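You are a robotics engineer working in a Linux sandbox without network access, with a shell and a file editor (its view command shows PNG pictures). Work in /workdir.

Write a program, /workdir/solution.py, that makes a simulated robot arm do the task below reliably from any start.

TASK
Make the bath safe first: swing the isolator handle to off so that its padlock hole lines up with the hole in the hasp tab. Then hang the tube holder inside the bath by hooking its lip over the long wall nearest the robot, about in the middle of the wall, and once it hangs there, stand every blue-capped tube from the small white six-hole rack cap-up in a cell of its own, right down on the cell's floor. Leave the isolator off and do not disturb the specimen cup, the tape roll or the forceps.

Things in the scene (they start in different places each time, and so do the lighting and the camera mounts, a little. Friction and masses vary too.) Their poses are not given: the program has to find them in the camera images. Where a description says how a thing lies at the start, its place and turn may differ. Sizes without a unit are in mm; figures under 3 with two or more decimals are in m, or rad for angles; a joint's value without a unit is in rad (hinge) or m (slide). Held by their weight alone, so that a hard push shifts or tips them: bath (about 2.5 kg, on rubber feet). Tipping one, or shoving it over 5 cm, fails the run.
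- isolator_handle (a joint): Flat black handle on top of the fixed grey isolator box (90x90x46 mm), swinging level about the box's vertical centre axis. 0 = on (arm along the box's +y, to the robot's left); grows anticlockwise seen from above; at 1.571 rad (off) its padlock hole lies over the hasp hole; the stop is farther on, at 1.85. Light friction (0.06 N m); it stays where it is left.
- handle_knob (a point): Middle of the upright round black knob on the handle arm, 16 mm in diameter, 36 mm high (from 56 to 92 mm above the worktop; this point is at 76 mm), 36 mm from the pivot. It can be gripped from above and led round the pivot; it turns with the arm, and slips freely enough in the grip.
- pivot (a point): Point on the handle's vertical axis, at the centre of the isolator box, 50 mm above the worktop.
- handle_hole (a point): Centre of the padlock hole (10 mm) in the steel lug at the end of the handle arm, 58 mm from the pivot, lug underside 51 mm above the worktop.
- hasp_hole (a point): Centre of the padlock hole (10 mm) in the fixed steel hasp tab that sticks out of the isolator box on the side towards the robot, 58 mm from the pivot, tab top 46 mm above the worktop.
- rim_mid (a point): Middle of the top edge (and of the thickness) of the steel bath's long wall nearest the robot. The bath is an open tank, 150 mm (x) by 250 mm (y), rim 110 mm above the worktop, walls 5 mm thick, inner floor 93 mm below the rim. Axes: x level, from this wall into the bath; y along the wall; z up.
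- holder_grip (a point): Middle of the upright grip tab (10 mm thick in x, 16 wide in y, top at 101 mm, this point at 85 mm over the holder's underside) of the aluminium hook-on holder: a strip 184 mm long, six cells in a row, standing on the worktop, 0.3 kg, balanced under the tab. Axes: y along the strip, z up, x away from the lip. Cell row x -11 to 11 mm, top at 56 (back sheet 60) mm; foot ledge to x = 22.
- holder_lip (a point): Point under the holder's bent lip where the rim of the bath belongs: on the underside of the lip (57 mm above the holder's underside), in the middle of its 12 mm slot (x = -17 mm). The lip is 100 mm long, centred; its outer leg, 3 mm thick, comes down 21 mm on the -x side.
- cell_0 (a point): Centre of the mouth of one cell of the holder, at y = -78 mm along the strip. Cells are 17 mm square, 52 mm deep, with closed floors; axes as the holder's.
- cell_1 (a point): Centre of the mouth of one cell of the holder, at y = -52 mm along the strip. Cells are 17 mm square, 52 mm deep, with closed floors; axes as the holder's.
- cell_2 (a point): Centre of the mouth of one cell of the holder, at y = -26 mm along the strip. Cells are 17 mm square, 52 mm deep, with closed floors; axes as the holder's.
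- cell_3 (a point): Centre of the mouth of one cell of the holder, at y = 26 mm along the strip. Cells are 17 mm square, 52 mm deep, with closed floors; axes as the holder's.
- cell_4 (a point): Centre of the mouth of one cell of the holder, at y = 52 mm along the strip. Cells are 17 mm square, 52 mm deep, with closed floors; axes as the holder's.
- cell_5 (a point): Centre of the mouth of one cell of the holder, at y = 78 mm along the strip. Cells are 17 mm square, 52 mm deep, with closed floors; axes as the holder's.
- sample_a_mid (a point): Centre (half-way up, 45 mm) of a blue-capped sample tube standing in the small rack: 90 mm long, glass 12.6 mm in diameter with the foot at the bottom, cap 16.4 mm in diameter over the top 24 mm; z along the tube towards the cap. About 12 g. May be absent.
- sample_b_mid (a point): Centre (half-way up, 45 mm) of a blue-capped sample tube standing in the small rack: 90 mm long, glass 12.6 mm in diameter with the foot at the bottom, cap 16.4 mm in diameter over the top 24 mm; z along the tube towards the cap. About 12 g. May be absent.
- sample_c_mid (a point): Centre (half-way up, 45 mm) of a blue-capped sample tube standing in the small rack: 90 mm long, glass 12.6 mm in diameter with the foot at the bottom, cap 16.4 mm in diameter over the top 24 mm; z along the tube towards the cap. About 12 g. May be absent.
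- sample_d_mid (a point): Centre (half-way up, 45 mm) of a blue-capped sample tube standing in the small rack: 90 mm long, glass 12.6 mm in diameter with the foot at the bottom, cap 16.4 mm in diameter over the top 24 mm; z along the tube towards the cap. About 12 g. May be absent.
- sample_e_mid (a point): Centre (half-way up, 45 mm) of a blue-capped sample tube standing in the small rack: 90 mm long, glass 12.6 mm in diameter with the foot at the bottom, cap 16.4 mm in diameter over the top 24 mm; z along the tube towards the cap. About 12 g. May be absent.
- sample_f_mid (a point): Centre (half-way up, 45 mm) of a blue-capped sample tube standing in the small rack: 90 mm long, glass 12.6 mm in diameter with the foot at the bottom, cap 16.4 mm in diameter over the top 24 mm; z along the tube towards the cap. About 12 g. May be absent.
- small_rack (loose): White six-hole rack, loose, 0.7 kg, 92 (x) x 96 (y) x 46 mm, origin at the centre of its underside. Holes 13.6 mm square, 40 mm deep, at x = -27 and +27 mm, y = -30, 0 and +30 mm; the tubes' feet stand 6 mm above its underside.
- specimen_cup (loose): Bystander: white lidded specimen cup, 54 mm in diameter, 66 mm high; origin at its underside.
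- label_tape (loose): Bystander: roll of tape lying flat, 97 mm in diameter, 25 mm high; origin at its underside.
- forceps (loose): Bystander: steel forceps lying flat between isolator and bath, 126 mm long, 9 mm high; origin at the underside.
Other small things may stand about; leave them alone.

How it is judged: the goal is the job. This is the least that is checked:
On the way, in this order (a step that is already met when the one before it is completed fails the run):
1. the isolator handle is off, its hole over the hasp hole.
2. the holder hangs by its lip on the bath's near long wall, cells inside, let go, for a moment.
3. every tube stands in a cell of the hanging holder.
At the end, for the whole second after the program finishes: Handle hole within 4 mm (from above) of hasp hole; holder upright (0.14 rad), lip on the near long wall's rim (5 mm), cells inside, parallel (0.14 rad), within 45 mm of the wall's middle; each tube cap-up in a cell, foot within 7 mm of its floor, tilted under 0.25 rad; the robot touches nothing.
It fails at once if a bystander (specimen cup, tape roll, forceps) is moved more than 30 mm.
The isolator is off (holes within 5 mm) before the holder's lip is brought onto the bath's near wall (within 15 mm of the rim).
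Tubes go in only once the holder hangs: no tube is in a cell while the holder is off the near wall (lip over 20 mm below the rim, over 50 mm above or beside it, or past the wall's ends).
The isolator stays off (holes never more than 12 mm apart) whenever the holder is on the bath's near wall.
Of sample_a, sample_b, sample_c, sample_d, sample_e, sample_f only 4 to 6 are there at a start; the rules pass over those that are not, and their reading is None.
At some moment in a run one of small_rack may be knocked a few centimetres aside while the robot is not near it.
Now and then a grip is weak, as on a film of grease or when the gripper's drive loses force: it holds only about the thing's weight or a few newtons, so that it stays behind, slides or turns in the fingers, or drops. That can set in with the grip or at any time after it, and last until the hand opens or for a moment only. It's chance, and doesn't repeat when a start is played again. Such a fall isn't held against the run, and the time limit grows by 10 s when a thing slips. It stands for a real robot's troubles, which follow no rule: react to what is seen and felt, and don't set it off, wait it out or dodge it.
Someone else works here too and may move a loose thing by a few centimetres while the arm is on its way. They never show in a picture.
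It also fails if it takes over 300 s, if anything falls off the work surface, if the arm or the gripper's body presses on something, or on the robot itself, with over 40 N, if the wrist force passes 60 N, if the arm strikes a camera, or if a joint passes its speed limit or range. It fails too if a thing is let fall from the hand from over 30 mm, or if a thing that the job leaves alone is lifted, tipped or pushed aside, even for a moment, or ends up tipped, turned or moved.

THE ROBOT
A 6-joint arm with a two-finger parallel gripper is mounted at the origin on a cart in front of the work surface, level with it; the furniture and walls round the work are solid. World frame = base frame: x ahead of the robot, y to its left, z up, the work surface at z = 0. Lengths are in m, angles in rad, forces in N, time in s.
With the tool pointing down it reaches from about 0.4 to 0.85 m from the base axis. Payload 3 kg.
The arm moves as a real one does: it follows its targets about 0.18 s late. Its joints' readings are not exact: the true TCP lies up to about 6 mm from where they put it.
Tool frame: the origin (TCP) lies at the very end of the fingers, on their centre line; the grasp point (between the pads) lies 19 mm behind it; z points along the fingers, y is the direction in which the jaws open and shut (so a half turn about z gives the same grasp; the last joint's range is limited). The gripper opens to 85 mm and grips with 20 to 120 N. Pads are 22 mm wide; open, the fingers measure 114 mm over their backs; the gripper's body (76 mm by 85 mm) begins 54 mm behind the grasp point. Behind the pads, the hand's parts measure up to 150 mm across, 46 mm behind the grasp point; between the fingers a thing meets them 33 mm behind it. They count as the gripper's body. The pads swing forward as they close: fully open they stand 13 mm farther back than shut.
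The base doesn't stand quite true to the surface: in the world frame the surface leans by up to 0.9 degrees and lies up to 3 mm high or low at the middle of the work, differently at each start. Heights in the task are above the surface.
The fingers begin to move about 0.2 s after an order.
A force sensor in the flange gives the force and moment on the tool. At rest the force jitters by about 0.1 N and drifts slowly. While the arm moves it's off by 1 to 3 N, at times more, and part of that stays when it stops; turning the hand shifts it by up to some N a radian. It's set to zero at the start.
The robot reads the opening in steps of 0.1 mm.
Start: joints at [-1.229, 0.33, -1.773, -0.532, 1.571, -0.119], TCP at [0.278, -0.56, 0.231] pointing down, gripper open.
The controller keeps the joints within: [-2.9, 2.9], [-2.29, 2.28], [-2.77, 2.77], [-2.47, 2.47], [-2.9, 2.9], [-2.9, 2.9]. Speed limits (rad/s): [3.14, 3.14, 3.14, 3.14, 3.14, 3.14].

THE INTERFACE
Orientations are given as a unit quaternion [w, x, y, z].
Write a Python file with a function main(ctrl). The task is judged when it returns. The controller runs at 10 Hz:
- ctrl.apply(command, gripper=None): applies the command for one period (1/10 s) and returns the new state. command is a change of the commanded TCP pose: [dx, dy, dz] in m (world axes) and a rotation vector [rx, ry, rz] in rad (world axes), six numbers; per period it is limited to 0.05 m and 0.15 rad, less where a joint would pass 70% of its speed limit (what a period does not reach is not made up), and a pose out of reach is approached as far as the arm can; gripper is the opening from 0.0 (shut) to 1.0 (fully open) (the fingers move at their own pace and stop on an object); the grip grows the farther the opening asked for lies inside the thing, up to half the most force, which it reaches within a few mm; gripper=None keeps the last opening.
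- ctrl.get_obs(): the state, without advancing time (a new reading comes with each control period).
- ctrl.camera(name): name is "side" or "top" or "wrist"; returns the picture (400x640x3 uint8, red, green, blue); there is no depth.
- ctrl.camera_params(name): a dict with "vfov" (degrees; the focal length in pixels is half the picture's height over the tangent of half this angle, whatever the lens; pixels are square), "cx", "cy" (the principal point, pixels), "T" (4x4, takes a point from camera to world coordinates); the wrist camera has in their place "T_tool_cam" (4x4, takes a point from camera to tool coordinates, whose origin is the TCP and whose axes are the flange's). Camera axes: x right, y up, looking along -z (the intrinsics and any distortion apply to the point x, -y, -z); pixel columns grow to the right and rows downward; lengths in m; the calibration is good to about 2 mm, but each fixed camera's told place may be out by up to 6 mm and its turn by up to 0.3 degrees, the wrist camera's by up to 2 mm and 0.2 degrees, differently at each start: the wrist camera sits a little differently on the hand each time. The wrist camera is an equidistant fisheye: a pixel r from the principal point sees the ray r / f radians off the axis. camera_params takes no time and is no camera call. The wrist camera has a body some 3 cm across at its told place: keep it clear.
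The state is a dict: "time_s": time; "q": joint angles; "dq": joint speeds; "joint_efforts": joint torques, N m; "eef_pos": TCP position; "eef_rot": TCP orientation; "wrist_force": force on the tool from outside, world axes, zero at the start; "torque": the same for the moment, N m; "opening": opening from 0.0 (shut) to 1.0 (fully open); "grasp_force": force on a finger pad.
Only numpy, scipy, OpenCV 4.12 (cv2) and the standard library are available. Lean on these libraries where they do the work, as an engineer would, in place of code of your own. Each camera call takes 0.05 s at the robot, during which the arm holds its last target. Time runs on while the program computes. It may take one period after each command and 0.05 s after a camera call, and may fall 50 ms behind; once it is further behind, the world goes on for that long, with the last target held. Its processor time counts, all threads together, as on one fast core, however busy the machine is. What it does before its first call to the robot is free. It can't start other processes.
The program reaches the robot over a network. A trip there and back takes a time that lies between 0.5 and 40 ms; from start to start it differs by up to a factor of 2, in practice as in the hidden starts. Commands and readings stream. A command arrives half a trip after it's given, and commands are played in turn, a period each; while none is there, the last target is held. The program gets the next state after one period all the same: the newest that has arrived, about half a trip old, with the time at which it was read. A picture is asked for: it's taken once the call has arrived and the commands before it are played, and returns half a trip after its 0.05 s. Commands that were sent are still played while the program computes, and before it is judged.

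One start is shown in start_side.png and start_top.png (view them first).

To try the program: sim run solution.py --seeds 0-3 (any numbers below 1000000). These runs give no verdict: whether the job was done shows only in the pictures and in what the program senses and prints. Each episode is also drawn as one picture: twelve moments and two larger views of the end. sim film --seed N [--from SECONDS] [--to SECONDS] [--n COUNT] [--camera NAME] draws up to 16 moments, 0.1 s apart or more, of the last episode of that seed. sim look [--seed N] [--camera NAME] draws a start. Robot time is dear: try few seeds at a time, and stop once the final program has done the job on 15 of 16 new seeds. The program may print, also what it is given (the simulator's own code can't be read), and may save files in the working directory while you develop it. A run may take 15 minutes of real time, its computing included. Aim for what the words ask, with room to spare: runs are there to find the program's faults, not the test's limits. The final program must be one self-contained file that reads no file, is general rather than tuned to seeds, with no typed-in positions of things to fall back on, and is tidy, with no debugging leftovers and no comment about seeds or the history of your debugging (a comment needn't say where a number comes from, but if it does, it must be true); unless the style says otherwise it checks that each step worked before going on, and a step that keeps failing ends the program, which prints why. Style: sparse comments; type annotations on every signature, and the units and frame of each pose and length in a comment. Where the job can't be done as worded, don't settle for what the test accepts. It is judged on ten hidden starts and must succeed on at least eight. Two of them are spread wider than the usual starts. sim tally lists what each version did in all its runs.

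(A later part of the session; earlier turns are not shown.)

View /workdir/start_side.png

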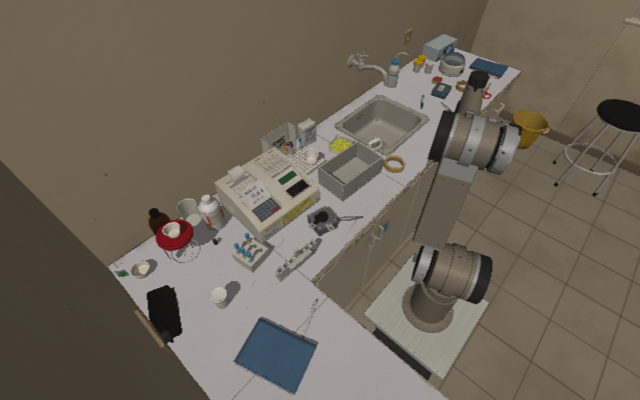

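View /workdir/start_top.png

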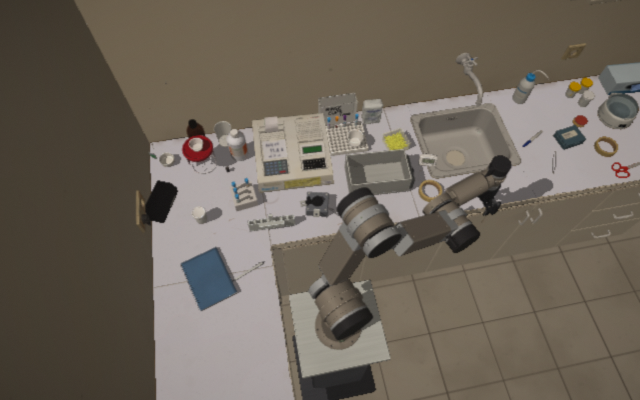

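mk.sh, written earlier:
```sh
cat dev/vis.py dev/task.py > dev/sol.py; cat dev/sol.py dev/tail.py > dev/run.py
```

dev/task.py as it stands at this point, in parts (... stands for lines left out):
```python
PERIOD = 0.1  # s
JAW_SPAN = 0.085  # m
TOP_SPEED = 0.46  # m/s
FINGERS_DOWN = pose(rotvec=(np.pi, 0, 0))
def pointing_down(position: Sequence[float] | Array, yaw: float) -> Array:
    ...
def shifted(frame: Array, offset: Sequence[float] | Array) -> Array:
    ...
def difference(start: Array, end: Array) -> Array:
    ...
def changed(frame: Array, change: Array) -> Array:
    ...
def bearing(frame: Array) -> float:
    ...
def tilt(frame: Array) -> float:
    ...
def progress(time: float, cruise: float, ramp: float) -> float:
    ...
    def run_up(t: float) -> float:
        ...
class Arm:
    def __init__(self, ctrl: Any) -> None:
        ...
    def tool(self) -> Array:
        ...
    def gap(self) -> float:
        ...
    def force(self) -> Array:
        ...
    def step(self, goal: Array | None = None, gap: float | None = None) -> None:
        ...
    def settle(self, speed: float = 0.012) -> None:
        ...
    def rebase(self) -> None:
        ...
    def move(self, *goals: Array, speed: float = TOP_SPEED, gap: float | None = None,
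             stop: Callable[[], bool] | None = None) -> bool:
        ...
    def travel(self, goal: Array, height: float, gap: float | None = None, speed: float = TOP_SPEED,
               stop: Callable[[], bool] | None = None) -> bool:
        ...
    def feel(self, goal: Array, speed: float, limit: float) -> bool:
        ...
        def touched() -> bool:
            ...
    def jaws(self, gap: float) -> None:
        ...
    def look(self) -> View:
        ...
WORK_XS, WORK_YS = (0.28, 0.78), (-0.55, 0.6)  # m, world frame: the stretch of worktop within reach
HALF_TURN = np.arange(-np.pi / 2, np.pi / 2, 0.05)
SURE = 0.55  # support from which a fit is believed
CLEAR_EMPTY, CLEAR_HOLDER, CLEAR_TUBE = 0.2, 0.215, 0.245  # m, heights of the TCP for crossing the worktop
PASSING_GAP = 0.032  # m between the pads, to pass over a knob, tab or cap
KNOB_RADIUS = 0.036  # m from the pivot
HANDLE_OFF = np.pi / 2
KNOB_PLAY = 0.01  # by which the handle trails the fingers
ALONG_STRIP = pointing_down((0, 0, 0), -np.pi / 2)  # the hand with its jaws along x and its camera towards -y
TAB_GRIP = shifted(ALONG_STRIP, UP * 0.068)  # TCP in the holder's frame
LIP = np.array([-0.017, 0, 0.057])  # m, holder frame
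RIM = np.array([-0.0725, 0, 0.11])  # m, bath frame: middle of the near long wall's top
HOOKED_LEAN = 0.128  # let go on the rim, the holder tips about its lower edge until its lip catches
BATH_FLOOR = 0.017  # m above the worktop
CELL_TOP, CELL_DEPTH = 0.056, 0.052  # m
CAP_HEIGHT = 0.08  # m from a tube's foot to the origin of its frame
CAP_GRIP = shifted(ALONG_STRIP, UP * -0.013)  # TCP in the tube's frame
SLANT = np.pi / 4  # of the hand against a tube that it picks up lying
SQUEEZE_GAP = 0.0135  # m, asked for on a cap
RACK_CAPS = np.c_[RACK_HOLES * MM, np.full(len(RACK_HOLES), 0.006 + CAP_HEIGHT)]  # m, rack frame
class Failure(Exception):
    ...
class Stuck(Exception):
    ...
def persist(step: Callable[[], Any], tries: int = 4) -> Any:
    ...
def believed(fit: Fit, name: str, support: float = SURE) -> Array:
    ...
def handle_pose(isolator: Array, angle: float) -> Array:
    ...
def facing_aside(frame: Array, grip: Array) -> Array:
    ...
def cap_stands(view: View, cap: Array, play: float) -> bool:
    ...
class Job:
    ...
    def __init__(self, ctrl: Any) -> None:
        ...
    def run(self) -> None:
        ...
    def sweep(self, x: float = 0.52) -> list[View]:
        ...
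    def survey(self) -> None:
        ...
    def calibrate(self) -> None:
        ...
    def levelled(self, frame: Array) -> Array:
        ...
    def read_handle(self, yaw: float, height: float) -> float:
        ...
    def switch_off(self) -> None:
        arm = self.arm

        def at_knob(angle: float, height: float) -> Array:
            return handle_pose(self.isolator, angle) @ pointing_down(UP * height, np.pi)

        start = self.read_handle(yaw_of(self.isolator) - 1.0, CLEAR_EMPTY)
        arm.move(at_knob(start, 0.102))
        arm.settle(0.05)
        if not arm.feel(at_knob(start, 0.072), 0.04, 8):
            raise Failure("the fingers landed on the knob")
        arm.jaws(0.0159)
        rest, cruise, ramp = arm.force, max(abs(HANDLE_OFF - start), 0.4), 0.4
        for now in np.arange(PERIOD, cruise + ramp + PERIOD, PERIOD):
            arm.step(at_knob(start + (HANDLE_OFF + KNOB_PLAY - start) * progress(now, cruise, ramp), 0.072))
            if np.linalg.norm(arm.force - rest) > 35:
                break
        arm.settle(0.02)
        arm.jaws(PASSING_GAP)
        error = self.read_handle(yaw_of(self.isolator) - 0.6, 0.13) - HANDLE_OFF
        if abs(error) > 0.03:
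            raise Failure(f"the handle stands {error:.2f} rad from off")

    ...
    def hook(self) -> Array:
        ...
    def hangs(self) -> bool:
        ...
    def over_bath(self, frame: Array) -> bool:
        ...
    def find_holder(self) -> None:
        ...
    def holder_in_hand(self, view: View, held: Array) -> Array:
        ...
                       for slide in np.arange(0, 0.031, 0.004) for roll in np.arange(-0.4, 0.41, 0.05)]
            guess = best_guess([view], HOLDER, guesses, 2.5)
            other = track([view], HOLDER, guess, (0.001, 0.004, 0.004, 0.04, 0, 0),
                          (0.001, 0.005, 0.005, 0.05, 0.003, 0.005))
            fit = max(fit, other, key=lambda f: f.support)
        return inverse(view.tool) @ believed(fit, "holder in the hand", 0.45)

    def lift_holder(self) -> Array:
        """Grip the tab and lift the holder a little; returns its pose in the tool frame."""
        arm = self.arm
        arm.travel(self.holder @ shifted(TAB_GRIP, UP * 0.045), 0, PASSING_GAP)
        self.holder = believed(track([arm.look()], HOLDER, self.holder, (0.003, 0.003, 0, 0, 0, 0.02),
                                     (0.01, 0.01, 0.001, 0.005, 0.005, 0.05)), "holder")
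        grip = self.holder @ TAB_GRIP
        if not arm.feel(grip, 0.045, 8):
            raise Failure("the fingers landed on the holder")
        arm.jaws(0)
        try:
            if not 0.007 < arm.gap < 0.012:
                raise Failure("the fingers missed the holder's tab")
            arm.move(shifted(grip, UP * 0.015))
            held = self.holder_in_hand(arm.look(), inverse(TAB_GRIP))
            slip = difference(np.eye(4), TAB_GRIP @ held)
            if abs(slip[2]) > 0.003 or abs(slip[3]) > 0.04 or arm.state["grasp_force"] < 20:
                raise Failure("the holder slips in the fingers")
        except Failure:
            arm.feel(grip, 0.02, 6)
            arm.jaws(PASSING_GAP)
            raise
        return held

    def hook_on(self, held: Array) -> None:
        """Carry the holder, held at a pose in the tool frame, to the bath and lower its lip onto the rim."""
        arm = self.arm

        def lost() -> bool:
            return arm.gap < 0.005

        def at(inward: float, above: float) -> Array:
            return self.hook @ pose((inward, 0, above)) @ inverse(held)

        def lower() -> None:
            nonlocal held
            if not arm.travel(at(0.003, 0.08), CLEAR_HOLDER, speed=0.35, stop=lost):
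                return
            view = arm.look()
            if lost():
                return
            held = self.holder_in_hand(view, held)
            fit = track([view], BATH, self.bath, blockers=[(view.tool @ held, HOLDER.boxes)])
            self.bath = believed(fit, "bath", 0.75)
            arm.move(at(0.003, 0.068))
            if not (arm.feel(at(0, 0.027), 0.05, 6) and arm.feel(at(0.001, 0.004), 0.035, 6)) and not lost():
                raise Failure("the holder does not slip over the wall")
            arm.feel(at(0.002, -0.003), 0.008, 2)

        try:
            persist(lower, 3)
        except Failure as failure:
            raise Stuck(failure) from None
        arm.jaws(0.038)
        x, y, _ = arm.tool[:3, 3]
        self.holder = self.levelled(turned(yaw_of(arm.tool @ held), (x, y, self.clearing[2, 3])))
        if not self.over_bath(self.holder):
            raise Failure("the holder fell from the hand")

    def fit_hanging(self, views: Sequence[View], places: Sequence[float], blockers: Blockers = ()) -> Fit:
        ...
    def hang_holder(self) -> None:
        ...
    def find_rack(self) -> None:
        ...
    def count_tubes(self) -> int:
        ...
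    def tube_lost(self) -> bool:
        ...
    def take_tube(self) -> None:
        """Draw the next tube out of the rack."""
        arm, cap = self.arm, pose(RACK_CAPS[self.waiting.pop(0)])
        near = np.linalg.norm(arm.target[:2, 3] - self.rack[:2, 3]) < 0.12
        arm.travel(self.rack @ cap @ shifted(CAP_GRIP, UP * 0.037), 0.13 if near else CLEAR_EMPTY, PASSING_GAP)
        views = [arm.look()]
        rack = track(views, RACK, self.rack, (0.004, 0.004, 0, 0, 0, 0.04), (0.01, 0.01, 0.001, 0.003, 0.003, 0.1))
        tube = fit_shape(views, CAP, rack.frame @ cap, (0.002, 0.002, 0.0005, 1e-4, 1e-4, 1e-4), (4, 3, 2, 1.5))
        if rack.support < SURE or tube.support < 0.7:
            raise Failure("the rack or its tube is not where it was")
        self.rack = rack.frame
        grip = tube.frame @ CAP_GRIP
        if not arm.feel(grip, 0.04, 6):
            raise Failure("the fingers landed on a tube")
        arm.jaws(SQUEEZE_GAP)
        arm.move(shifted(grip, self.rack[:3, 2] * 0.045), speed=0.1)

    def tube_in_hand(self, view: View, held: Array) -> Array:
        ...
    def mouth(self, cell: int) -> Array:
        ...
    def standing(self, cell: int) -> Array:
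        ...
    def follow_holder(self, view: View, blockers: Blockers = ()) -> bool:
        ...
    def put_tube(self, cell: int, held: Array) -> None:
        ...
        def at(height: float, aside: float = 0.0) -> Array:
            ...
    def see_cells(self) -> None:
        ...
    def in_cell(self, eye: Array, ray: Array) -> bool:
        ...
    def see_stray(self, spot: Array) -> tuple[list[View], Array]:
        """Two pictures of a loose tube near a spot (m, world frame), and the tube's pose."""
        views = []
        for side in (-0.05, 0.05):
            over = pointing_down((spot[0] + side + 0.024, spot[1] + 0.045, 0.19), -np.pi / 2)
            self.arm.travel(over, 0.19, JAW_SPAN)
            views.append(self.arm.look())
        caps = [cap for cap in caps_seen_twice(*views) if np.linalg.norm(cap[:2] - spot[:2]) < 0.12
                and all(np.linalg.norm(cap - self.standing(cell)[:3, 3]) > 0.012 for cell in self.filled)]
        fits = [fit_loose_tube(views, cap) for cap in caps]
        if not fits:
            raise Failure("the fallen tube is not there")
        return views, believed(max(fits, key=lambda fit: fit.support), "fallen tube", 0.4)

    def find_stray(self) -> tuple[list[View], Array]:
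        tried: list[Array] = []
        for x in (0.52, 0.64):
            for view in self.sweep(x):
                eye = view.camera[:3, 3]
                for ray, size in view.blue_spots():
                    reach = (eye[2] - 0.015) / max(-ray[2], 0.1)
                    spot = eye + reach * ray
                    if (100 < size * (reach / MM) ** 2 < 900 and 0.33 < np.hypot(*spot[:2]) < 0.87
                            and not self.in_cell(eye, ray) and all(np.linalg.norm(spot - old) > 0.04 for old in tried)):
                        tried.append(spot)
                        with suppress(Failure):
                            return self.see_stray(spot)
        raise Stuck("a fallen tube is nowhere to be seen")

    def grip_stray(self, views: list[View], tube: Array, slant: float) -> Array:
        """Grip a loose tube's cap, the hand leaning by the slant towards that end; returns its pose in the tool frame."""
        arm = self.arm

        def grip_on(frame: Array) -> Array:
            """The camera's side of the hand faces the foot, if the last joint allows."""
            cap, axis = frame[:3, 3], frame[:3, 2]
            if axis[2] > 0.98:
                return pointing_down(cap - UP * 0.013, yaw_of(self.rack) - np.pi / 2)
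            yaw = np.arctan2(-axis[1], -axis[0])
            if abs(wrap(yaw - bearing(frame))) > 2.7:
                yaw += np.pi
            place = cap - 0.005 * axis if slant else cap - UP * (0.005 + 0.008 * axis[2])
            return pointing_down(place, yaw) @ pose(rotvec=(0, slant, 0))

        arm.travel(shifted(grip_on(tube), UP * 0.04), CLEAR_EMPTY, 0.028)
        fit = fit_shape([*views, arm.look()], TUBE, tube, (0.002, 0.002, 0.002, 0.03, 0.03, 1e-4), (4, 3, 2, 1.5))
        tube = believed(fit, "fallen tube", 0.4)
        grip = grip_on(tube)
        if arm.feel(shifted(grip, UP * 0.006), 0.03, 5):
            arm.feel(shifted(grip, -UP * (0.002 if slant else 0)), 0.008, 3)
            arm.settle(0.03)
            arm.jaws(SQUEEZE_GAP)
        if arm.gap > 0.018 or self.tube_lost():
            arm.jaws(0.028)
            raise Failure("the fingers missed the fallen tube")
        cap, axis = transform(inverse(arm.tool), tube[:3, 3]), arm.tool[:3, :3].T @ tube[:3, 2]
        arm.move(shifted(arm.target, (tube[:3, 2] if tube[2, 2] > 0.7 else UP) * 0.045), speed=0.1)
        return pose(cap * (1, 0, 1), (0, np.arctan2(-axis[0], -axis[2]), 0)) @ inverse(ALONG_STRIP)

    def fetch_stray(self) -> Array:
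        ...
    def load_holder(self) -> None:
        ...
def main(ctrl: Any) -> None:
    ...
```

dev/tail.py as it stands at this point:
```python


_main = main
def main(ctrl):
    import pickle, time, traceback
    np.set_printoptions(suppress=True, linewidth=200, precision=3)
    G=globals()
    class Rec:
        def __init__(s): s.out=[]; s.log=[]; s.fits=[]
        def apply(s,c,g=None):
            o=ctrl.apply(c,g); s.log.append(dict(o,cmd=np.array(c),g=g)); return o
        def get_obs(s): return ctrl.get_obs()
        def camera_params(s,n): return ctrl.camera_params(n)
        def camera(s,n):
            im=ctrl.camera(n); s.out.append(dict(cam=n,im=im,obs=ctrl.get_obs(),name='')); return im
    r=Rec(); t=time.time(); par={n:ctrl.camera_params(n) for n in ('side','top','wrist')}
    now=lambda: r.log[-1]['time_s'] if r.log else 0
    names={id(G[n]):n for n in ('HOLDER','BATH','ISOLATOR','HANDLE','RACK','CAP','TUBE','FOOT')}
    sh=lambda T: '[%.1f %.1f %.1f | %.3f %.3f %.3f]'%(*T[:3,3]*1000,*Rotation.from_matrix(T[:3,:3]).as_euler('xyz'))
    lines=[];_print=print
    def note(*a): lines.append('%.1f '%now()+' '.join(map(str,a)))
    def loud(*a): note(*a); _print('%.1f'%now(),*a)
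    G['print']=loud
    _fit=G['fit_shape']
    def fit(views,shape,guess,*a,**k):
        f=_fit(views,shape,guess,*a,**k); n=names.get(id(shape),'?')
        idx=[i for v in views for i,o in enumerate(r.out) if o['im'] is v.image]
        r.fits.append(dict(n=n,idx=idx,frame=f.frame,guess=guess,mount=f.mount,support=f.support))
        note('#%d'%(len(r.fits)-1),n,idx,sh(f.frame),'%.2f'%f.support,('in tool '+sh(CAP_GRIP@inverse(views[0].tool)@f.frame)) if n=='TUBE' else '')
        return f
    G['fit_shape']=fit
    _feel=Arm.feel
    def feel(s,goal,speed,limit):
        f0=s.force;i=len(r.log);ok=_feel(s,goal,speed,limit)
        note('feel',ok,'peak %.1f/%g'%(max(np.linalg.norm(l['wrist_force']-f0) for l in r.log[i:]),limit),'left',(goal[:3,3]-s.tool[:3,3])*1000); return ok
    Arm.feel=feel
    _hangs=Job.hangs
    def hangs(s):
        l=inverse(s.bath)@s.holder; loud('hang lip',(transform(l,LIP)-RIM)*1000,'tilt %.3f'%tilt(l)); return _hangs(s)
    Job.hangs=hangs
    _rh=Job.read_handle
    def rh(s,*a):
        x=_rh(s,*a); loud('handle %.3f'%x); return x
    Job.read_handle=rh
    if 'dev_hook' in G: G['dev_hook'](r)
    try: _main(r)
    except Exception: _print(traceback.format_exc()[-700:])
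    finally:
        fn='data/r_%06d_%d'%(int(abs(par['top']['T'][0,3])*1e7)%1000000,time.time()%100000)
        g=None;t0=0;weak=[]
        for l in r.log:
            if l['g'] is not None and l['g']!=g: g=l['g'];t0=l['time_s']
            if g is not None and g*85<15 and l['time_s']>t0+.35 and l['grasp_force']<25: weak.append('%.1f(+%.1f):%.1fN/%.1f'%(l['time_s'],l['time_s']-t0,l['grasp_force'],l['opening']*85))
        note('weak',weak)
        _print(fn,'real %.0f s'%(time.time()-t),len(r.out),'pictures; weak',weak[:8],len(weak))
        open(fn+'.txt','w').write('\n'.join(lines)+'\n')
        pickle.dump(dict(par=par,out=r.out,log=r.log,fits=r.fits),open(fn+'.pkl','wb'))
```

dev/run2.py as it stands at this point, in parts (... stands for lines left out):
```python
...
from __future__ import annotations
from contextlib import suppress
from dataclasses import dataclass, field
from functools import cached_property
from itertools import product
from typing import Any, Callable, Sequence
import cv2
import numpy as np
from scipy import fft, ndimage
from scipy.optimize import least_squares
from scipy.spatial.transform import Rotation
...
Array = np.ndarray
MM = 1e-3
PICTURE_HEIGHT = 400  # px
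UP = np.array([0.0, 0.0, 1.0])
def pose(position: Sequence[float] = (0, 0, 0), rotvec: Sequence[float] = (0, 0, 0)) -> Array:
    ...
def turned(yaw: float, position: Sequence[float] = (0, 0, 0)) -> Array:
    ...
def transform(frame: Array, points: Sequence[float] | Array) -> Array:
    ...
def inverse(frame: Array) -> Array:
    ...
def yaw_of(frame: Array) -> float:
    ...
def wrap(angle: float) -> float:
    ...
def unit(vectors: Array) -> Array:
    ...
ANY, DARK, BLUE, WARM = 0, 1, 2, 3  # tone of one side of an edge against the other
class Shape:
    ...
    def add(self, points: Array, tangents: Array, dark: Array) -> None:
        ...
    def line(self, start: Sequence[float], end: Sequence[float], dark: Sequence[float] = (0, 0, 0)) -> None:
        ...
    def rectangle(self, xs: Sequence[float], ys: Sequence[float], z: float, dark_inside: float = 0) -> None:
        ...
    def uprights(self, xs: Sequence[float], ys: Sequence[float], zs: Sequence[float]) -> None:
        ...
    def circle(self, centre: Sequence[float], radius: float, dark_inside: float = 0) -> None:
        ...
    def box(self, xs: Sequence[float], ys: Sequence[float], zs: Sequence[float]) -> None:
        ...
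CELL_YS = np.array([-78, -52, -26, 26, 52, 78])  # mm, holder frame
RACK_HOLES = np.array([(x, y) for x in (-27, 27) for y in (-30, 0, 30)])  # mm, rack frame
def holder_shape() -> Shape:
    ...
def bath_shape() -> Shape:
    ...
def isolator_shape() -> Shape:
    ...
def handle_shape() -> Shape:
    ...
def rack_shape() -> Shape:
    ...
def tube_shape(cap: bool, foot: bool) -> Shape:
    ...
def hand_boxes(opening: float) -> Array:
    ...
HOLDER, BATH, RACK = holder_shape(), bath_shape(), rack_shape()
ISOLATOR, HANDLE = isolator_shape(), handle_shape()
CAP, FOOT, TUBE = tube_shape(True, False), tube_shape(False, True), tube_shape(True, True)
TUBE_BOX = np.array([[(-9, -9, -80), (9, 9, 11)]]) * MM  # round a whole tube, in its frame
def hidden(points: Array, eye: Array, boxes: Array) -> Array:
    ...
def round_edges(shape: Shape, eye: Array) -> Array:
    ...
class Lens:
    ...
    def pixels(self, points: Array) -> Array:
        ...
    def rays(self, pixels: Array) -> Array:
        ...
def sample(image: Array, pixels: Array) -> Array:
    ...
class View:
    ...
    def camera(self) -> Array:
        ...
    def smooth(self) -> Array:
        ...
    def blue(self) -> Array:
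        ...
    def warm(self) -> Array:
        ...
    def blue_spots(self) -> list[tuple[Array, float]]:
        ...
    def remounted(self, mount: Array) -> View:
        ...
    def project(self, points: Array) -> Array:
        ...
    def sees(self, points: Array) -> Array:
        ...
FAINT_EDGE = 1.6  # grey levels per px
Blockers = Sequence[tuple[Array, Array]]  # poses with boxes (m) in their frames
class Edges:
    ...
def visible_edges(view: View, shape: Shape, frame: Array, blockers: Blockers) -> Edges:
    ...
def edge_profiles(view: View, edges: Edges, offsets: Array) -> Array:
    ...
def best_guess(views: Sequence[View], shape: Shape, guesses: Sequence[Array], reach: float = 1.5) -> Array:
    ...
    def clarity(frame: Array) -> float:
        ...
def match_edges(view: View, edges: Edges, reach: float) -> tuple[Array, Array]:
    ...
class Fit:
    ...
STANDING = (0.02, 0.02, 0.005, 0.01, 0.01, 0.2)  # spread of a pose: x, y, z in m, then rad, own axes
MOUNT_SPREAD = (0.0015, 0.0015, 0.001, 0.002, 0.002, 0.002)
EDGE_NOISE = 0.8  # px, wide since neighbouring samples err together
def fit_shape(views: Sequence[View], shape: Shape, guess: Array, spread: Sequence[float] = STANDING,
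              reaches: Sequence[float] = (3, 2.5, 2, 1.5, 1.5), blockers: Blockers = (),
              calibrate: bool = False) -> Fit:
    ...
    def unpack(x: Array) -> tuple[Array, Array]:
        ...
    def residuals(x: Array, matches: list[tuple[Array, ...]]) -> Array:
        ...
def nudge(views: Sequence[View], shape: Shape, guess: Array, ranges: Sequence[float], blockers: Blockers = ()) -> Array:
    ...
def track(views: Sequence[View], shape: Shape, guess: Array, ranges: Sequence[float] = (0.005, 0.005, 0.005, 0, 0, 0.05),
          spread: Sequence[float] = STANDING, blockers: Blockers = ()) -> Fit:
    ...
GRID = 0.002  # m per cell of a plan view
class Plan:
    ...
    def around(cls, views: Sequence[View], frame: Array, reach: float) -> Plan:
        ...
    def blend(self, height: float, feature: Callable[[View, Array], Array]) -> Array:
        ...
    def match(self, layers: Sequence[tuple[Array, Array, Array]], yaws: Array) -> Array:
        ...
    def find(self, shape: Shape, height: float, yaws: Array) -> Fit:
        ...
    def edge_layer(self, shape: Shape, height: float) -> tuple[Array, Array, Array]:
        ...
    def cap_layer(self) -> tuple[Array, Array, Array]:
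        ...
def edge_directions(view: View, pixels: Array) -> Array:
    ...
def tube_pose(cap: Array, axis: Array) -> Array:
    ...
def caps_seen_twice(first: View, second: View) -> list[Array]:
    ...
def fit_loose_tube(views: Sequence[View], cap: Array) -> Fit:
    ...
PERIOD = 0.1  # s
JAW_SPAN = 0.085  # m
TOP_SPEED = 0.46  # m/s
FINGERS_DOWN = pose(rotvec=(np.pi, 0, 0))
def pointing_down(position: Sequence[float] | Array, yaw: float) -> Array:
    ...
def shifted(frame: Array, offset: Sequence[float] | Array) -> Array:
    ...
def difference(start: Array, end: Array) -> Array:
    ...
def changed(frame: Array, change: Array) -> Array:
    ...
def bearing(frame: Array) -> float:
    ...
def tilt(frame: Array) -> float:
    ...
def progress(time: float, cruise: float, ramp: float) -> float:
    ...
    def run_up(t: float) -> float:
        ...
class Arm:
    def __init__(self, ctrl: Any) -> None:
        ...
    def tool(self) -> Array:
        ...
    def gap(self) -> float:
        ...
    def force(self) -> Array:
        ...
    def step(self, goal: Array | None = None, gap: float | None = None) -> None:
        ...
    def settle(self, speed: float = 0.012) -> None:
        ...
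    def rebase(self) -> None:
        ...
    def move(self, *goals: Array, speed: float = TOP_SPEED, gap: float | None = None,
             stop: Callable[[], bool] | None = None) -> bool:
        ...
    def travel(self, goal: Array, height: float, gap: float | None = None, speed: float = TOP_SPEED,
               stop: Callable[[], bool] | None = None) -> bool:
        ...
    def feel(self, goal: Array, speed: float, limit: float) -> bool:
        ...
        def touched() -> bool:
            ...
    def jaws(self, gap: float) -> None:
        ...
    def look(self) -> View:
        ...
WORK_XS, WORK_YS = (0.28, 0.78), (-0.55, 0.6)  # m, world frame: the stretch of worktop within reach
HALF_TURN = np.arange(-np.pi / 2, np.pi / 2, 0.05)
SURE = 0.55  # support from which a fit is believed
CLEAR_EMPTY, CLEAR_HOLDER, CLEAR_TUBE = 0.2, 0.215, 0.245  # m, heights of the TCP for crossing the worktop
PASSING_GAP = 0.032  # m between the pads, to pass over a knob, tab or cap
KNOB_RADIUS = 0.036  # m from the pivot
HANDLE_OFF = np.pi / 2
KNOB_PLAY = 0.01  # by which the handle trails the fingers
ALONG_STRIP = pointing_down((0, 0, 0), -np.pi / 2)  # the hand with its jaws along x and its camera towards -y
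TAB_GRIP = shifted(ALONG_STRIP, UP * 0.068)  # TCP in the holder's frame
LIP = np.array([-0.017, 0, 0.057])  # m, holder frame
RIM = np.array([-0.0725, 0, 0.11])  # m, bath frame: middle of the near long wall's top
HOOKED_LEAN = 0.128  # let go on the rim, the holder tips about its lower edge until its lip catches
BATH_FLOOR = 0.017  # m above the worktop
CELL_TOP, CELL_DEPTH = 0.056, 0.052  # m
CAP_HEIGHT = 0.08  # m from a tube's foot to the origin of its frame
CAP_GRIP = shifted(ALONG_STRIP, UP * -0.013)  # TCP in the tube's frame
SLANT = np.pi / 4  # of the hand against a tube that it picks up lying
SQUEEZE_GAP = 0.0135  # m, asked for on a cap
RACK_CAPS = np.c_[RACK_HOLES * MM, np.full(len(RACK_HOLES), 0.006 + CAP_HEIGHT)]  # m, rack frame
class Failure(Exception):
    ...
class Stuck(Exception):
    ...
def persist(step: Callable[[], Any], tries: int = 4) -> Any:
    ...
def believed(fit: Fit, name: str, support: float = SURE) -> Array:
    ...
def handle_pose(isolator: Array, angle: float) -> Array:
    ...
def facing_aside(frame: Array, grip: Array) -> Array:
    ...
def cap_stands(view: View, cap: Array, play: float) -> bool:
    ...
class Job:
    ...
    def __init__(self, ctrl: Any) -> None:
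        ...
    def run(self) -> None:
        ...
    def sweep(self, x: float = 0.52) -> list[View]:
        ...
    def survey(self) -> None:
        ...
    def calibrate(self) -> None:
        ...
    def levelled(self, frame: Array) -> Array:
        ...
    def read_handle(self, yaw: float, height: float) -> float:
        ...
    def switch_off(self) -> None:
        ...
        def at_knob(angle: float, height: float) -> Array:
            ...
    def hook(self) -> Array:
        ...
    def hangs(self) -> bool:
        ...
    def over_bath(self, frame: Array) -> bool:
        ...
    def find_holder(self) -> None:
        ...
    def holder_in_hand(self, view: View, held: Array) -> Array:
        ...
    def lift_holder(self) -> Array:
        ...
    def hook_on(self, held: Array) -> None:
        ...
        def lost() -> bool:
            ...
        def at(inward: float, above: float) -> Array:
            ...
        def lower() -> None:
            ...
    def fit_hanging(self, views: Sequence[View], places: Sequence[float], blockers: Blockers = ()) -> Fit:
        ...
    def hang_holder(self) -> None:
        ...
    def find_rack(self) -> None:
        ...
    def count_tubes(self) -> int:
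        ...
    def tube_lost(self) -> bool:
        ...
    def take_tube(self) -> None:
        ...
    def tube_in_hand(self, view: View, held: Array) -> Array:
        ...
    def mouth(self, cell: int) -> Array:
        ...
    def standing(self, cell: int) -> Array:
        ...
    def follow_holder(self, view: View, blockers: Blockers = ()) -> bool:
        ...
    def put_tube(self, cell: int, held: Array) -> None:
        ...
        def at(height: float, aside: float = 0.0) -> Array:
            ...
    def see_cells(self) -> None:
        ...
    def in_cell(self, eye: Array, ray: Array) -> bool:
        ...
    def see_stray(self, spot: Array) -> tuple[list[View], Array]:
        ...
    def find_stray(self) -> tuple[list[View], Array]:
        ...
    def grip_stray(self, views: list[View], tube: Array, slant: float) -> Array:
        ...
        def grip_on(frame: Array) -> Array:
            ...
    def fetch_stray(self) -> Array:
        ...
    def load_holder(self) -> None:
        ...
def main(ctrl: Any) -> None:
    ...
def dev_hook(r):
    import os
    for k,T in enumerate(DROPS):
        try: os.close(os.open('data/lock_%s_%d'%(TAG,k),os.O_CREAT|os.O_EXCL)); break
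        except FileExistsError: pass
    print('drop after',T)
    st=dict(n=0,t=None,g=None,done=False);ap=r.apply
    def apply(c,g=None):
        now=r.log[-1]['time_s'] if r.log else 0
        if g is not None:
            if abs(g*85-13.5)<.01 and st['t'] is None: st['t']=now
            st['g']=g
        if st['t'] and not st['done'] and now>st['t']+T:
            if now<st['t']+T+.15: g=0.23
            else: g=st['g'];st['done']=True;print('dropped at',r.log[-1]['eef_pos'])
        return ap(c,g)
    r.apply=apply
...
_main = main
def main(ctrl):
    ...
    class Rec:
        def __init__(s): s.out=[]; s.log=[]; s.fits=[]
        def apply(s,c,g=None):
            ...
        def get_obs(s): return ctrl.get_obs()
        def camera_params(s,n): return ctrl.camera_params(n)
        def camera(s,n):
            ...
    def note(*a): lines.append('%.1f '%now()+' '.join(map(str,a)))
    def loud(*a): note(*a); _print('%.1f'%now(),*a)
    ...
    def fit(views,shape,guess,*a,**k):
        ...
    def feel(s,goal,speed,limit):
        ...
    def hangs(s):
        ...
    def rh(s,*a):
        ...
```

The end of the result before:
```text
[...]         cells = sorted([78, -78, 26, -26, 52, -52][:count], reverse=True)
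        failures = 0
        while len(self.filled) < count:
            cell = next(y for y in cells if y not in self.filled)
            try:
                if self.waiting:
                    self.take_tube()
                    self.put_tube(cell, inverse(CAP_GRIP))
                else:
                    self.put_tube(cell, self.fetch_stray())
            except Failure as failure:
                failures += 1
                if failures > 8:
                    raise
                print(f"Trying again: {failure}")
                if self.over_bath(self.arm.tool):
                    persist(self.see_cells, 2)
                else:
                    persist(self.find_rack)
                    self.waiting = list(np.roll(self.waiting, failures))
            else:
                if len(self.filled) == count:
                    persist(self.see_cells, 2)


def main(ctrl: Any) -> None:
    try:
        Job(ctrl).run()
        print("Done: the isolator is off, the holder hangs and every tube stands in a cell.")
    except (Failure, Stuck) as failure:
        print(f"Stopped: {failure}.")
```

```bash
cd /workdir && python3 - <<'E'
s=open('dev/task.py').read()
def rep(a,b,new):
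    global s
    i=s.index(a);j=s.index(b,i);s=s[:i]+new+s[j:]
def sub(a,b):
    global s
    assert s.count(a)==1,a
    s=s.replace(a,b)
rep("    def lift_holder","    def hook_on",'''    def holder_lost(self) -> bool:
        return self.arm.gap < 0.005

    def lift_holder(self) -> Array:
        """Grip the tab and lift the holder to carrying height; returns its pose in the tool frame."""
        arm = self.arm

        def weak() -> bool:
            return arm.state["grasp_force"] < 20

        arm.travel(self.holder @ shifted(TAB_GRIP, UP * 0.045), 0, PASSING_GAP)
        self.holder = believed(track([arm.look()], HOLDER, self.holder, (0.003, 0.003, 0, 0, 0, 0.02),
                                     (0.01, 0.01, 0.001, 0.005, 0.005, 0.05)), "holder")
        grip = self.holder @ TAB_GRIP
        if not arm.feel(grip, 0.04, 8):
            raise Failure("the fingers landed on the holder")
        arm.jaws(0)
        try:
            if not 0.007 < arm.gap < 0.012:
                raise Failure("the fingers missed the holder's tab")
            arm.move(shifted(grip, UP * 0.015))
            held = self.holder_in_hand(arm.look(), inverse(TAB_GRIP))
            slip = difference(np.eye(4), TAB_GRIP @ held)
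            if (abs(slip[2]) > 0.003 or abs(slip[3]) > 0.04 or weak()
                    or not arm.move(shifted(grip, UP * (CLEAR_HOLDER - grip[2, 3])), speed=0.25, stop=weak)):
                raise Failure("the holder slips in the fingers")
        except Failure:
            self.set_down(grip)
            raise
        return held

    def set_down(self, grip: Array) -> None:
        """Lower the holder to where it was gripped (pose of the TCP), if it is still in the hand, and let go."""
        arm = self.arm
        if arm.target[2, 3] - grip[2, 3] > 0.04 and not self.holder_lost():
            arm.move(shifted(grip, UP * 0.04), stop=self.holder_lost)
            arm.settle(0.1)
        if not self.holder_lost():
            arm.feel(grip, 0.022, 6)
        arm.jaws(PASSING_GAP)

''')
sub('''        arm = self.arm

        def lost() -> bool:
            return arm.gap < 0.005

''','''        arm, lost = self.arm, self.holder_lost

''')
sub("0.13 if near else","0.15 if near else")
sub('''        for side in (-0.05, 0.05):
            over = pointing_down((spot[0] + side + 0.024, spot[1] + 0.045, 0.19), -np.pi / 2)
            self.arm.travel(over, 0.19, JAW_SPAN)''','''        for along in (0.085, 0):
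            self.arm.travel(pointing_down((spot[0], spot[1] + along, 0.19), -np.pi / 2), 0.19, JAW_SPAN)''')
sub('raise Stuck("a fallen tube is nowhere to be seen")','raise Stuck("a fallen tube cannot be found")')
rep("        arm.travel(shifted(grip_on(tube), UP * 0.04)","        cap, axis = transform(inverse(arm.tool)",'''        near = shifted(grip_on(tube), UP * 0.04)
        above = near if slant else shifted(near, UP * max(0.0, 0.17 - near[2, 3]))
        arm.travel(above, CLEAR_EMPTY, 0.026)
        arm.settle(0.03)
        room = arm.feel(near, 0.032, 6)
        if room:
            fit = fit_shape([*views, arm.look()], TUBE, tube, (0.002, 0.002, 0.002, 0.03, 0.03, 1e-4), (4, 3, 2, 1.5))
            tube = believed(fit, "fallen tube", 0.4)
            room = arm.feel(shifted(grip_on(tube), UP * 0.006), 0.025, 5)
        if not room:
            arm.move(shifted(arm.target, UP * 0.1))
            raise Stuck("a fallen tube lies where the hand does not fit")
        arm.feel(shifted(grip_on(tube), -UP * (0.002 if slant else 0)), 0.008, 3)
        arm.settle(0.03)
        arm.jaws(SQUEEZE_GAP)
        if arm.gap > 0.018 or self.tube_lost():
            arm.jaws(0.026)
            raise Failure("the fingers missed the fallen tube")
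''')
open('dev/task.py','w').write(s)
s=open('dev/tail.py').read()
s=s.replace("pickle.dump(dict(par=par,out=r.out,","pickle.dump(dict(par=par,out=r.out[:60],")
open('dev/tail.py','w').write(s)
E
sh dev/mk.sh; cat > dev/exp3.py <<'E'

def dev_hook(r):
    import os
    for k,(what,T) in enumerate(DROPS):
        try: os.close(os.open('data/lock_%s_%d'%(TAG,k),os.O_CREAT|os.O_EXCL)); break
        except FileExistsError: pass
    print('test',what,T)
    if what=='lay':
        _put=Job.put_tube;st=dict(done=False)
        def put(self,cell,held):
            if st['done']: return _put(self,cell,held)
            st['done']=True
            spot=transform(self.clearing,(0.0,0.03,0.062))
            self.arm.travel(pointing_down(spot,T)@pose(rotvec=(0,0.7,0)),0.2);self.arm.settle();self.arm.jaws(0.03)
            raise Failure('laid down')
        Job.put_tube=put;return
    if what=='holder': Job.load_holder=lambda self: None
    want=0 if what=='holder' else 13.5
    st=dict(t=None,g=None,done=False);ap=r.apply
    def apply(c,g=None):
        now=r.log[-1]['time_s'] if r.log else 0
        if g is not None:
            if abs(g*85-want)<.01 and st['t'] is None: st['t']=now
            st['g']=g
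        if st['t'] and not st['done'] and now>st['t']+T:
            if now<st['t']+T+.35: g=0.15 if what=='holder' else 0.23
            else: g=st['g'];st['done']=True;print('dropped at',r.log[-1]['eef_pos'])
        return ap(c,g)
    r.apply=apply
E
(cat dev/sol.py dev/exp3.py; echo "DROPS=(('lay',-0.6),('tube',1.7),('holder',2.3),('holder',3.4));TAG='b'"; cat dev/tail.py) > dev/run2.py; time sim run dev/run2.py --seeds 9-12
```

```text
seed 9: ran (104.61 s, 2.77 s of it while the program computed)
  peaks (forces smoothed over 0.04 s; joint_speed as a share of its limit): {'wrist_N': 19.47, 'joint_speed': 0.59}; upsets: ['holder was moved 22 mm at 21.0 s', 'small_rack knocked at 52.9 s']
  printed:
    0.0 test tube 1.7
    18.6 handle 0.012
    26.5 handle 1.569
    44.5 hang lip [ 4.962 -0.704 -2.124] tilt 0.128
    53.1 dropped at [0.601 0.318 0.231]
    53.4 Trying again: the tube slipped from the hand
    103.3 Stopped: the tube does not go into its cell.
    data/r_230266_34934 real 428 s 29 pictures; weak [] 0
seed 10: ran (177.79 s, 3.08 s of it while the program computed)
  peaks (forces smoothed over 0.04 s; joint_speed as a share of its limit): {'wrist_N': 17.11, 'joint_speed': 0.59}; upsets: ['small_rack knocked at 58.9 s']
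  printed:
    0.0 test lay -0.6
    19.1 handle 0.154
    27.3 handle 1.581
    46.1 hang lip [ 4.634 -0.449 -1.626] tilt 0.128
    56.3 Trying again: laid down
    60.3 Trying again: the rack or its tube is not where it was
    120.3 Trying again: the tube slipped from the hand
    176.3 hang lip [ 4.981 -2.811 -2.008] tilt 0.133
    176.3 Done: the isolator is off, the holder hangs and every tube stands in a cell.
    data/r_077268_35286 real 779 s 46 pictures; weak ['119.5(+0.5):11.5N/15.7', '119.6(+0.6):0.9N/16.2', '119.7(+0.7):0.9N/16.2', '119.8(+0.8):0.9N/16.2', '119.9(+0.9):0.6N/16.2', '120.0(+1.0):0.0N/13.5', '120.1(+1.1):0.0N/13.5', '120.2(+1.2):0.0N/13.5'] 9
seed 11: ran (87.88 s, 7.03 s of it while the program computed)
  peaks (forces smoothed over 0.04 s; joint_speed as a share of its limit): {'wrist_N': 5.9, 'joint_speed': 0.6}; upsets: ['small_rack knocked at 32.3 s']
  printed:
    0.0 test holder 3.4
    18.2 handle 0.339
    25.4 handle 1.569
    34.8 dropped at [0.43  0.136 0.219]
    35.7 Trying again: the holder fell from the hand
    43.9 Trying again: the holder cannot be made out
    54.4 Trying again: the holder cannot be made out
    64.9 Trying again: the holder cannot be made out
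    75.3 Trying again: the holder cannot be made out
    85.5 Stopped: the holder cannot be made out.
    data/r_478704_34879 real 372 s 37 pictures; weak [] 0
seed 12: ran (53.42 s, 1.69 s of it while the program computed)
  peaks (forces smoothed over 0.04 s; joint_speed as a share of its limit): {'wrist_N': 6.94, 'joint_speed': 0.59}; upsets: ['small_rack knocked at 12.0 s']
  printed:
    0.0 test holder 2.3
    18.8 handle 0.109
    26.4 handle 1.561
    34.9 dropped at [0.405 0.258 0.214]
    35.8 Trying again: the holder fell from the hand
    52.0 hang lip [ 4.654 -0.957 -1.906] tilt 0.127
    52.0 Done: the isolator is off, the holder hangs and every tube stands in a cell.
    data/r_515259_34700 real 194 s 18 pictures; weak [] 0
seed 9 drawn, picture: /workdir/pics/film_30_9.png
seed 10 drawn, picture: /workdir/pics/film_30_10.png
seed 11 drawn, picture: /workdir/pics/film_30_11.png
seed 12 drawn, picture: /workdir/pics/film_30_12.png
4 run

real	13m52.477s
user	0m0.126s
sys	0m0.028s
```

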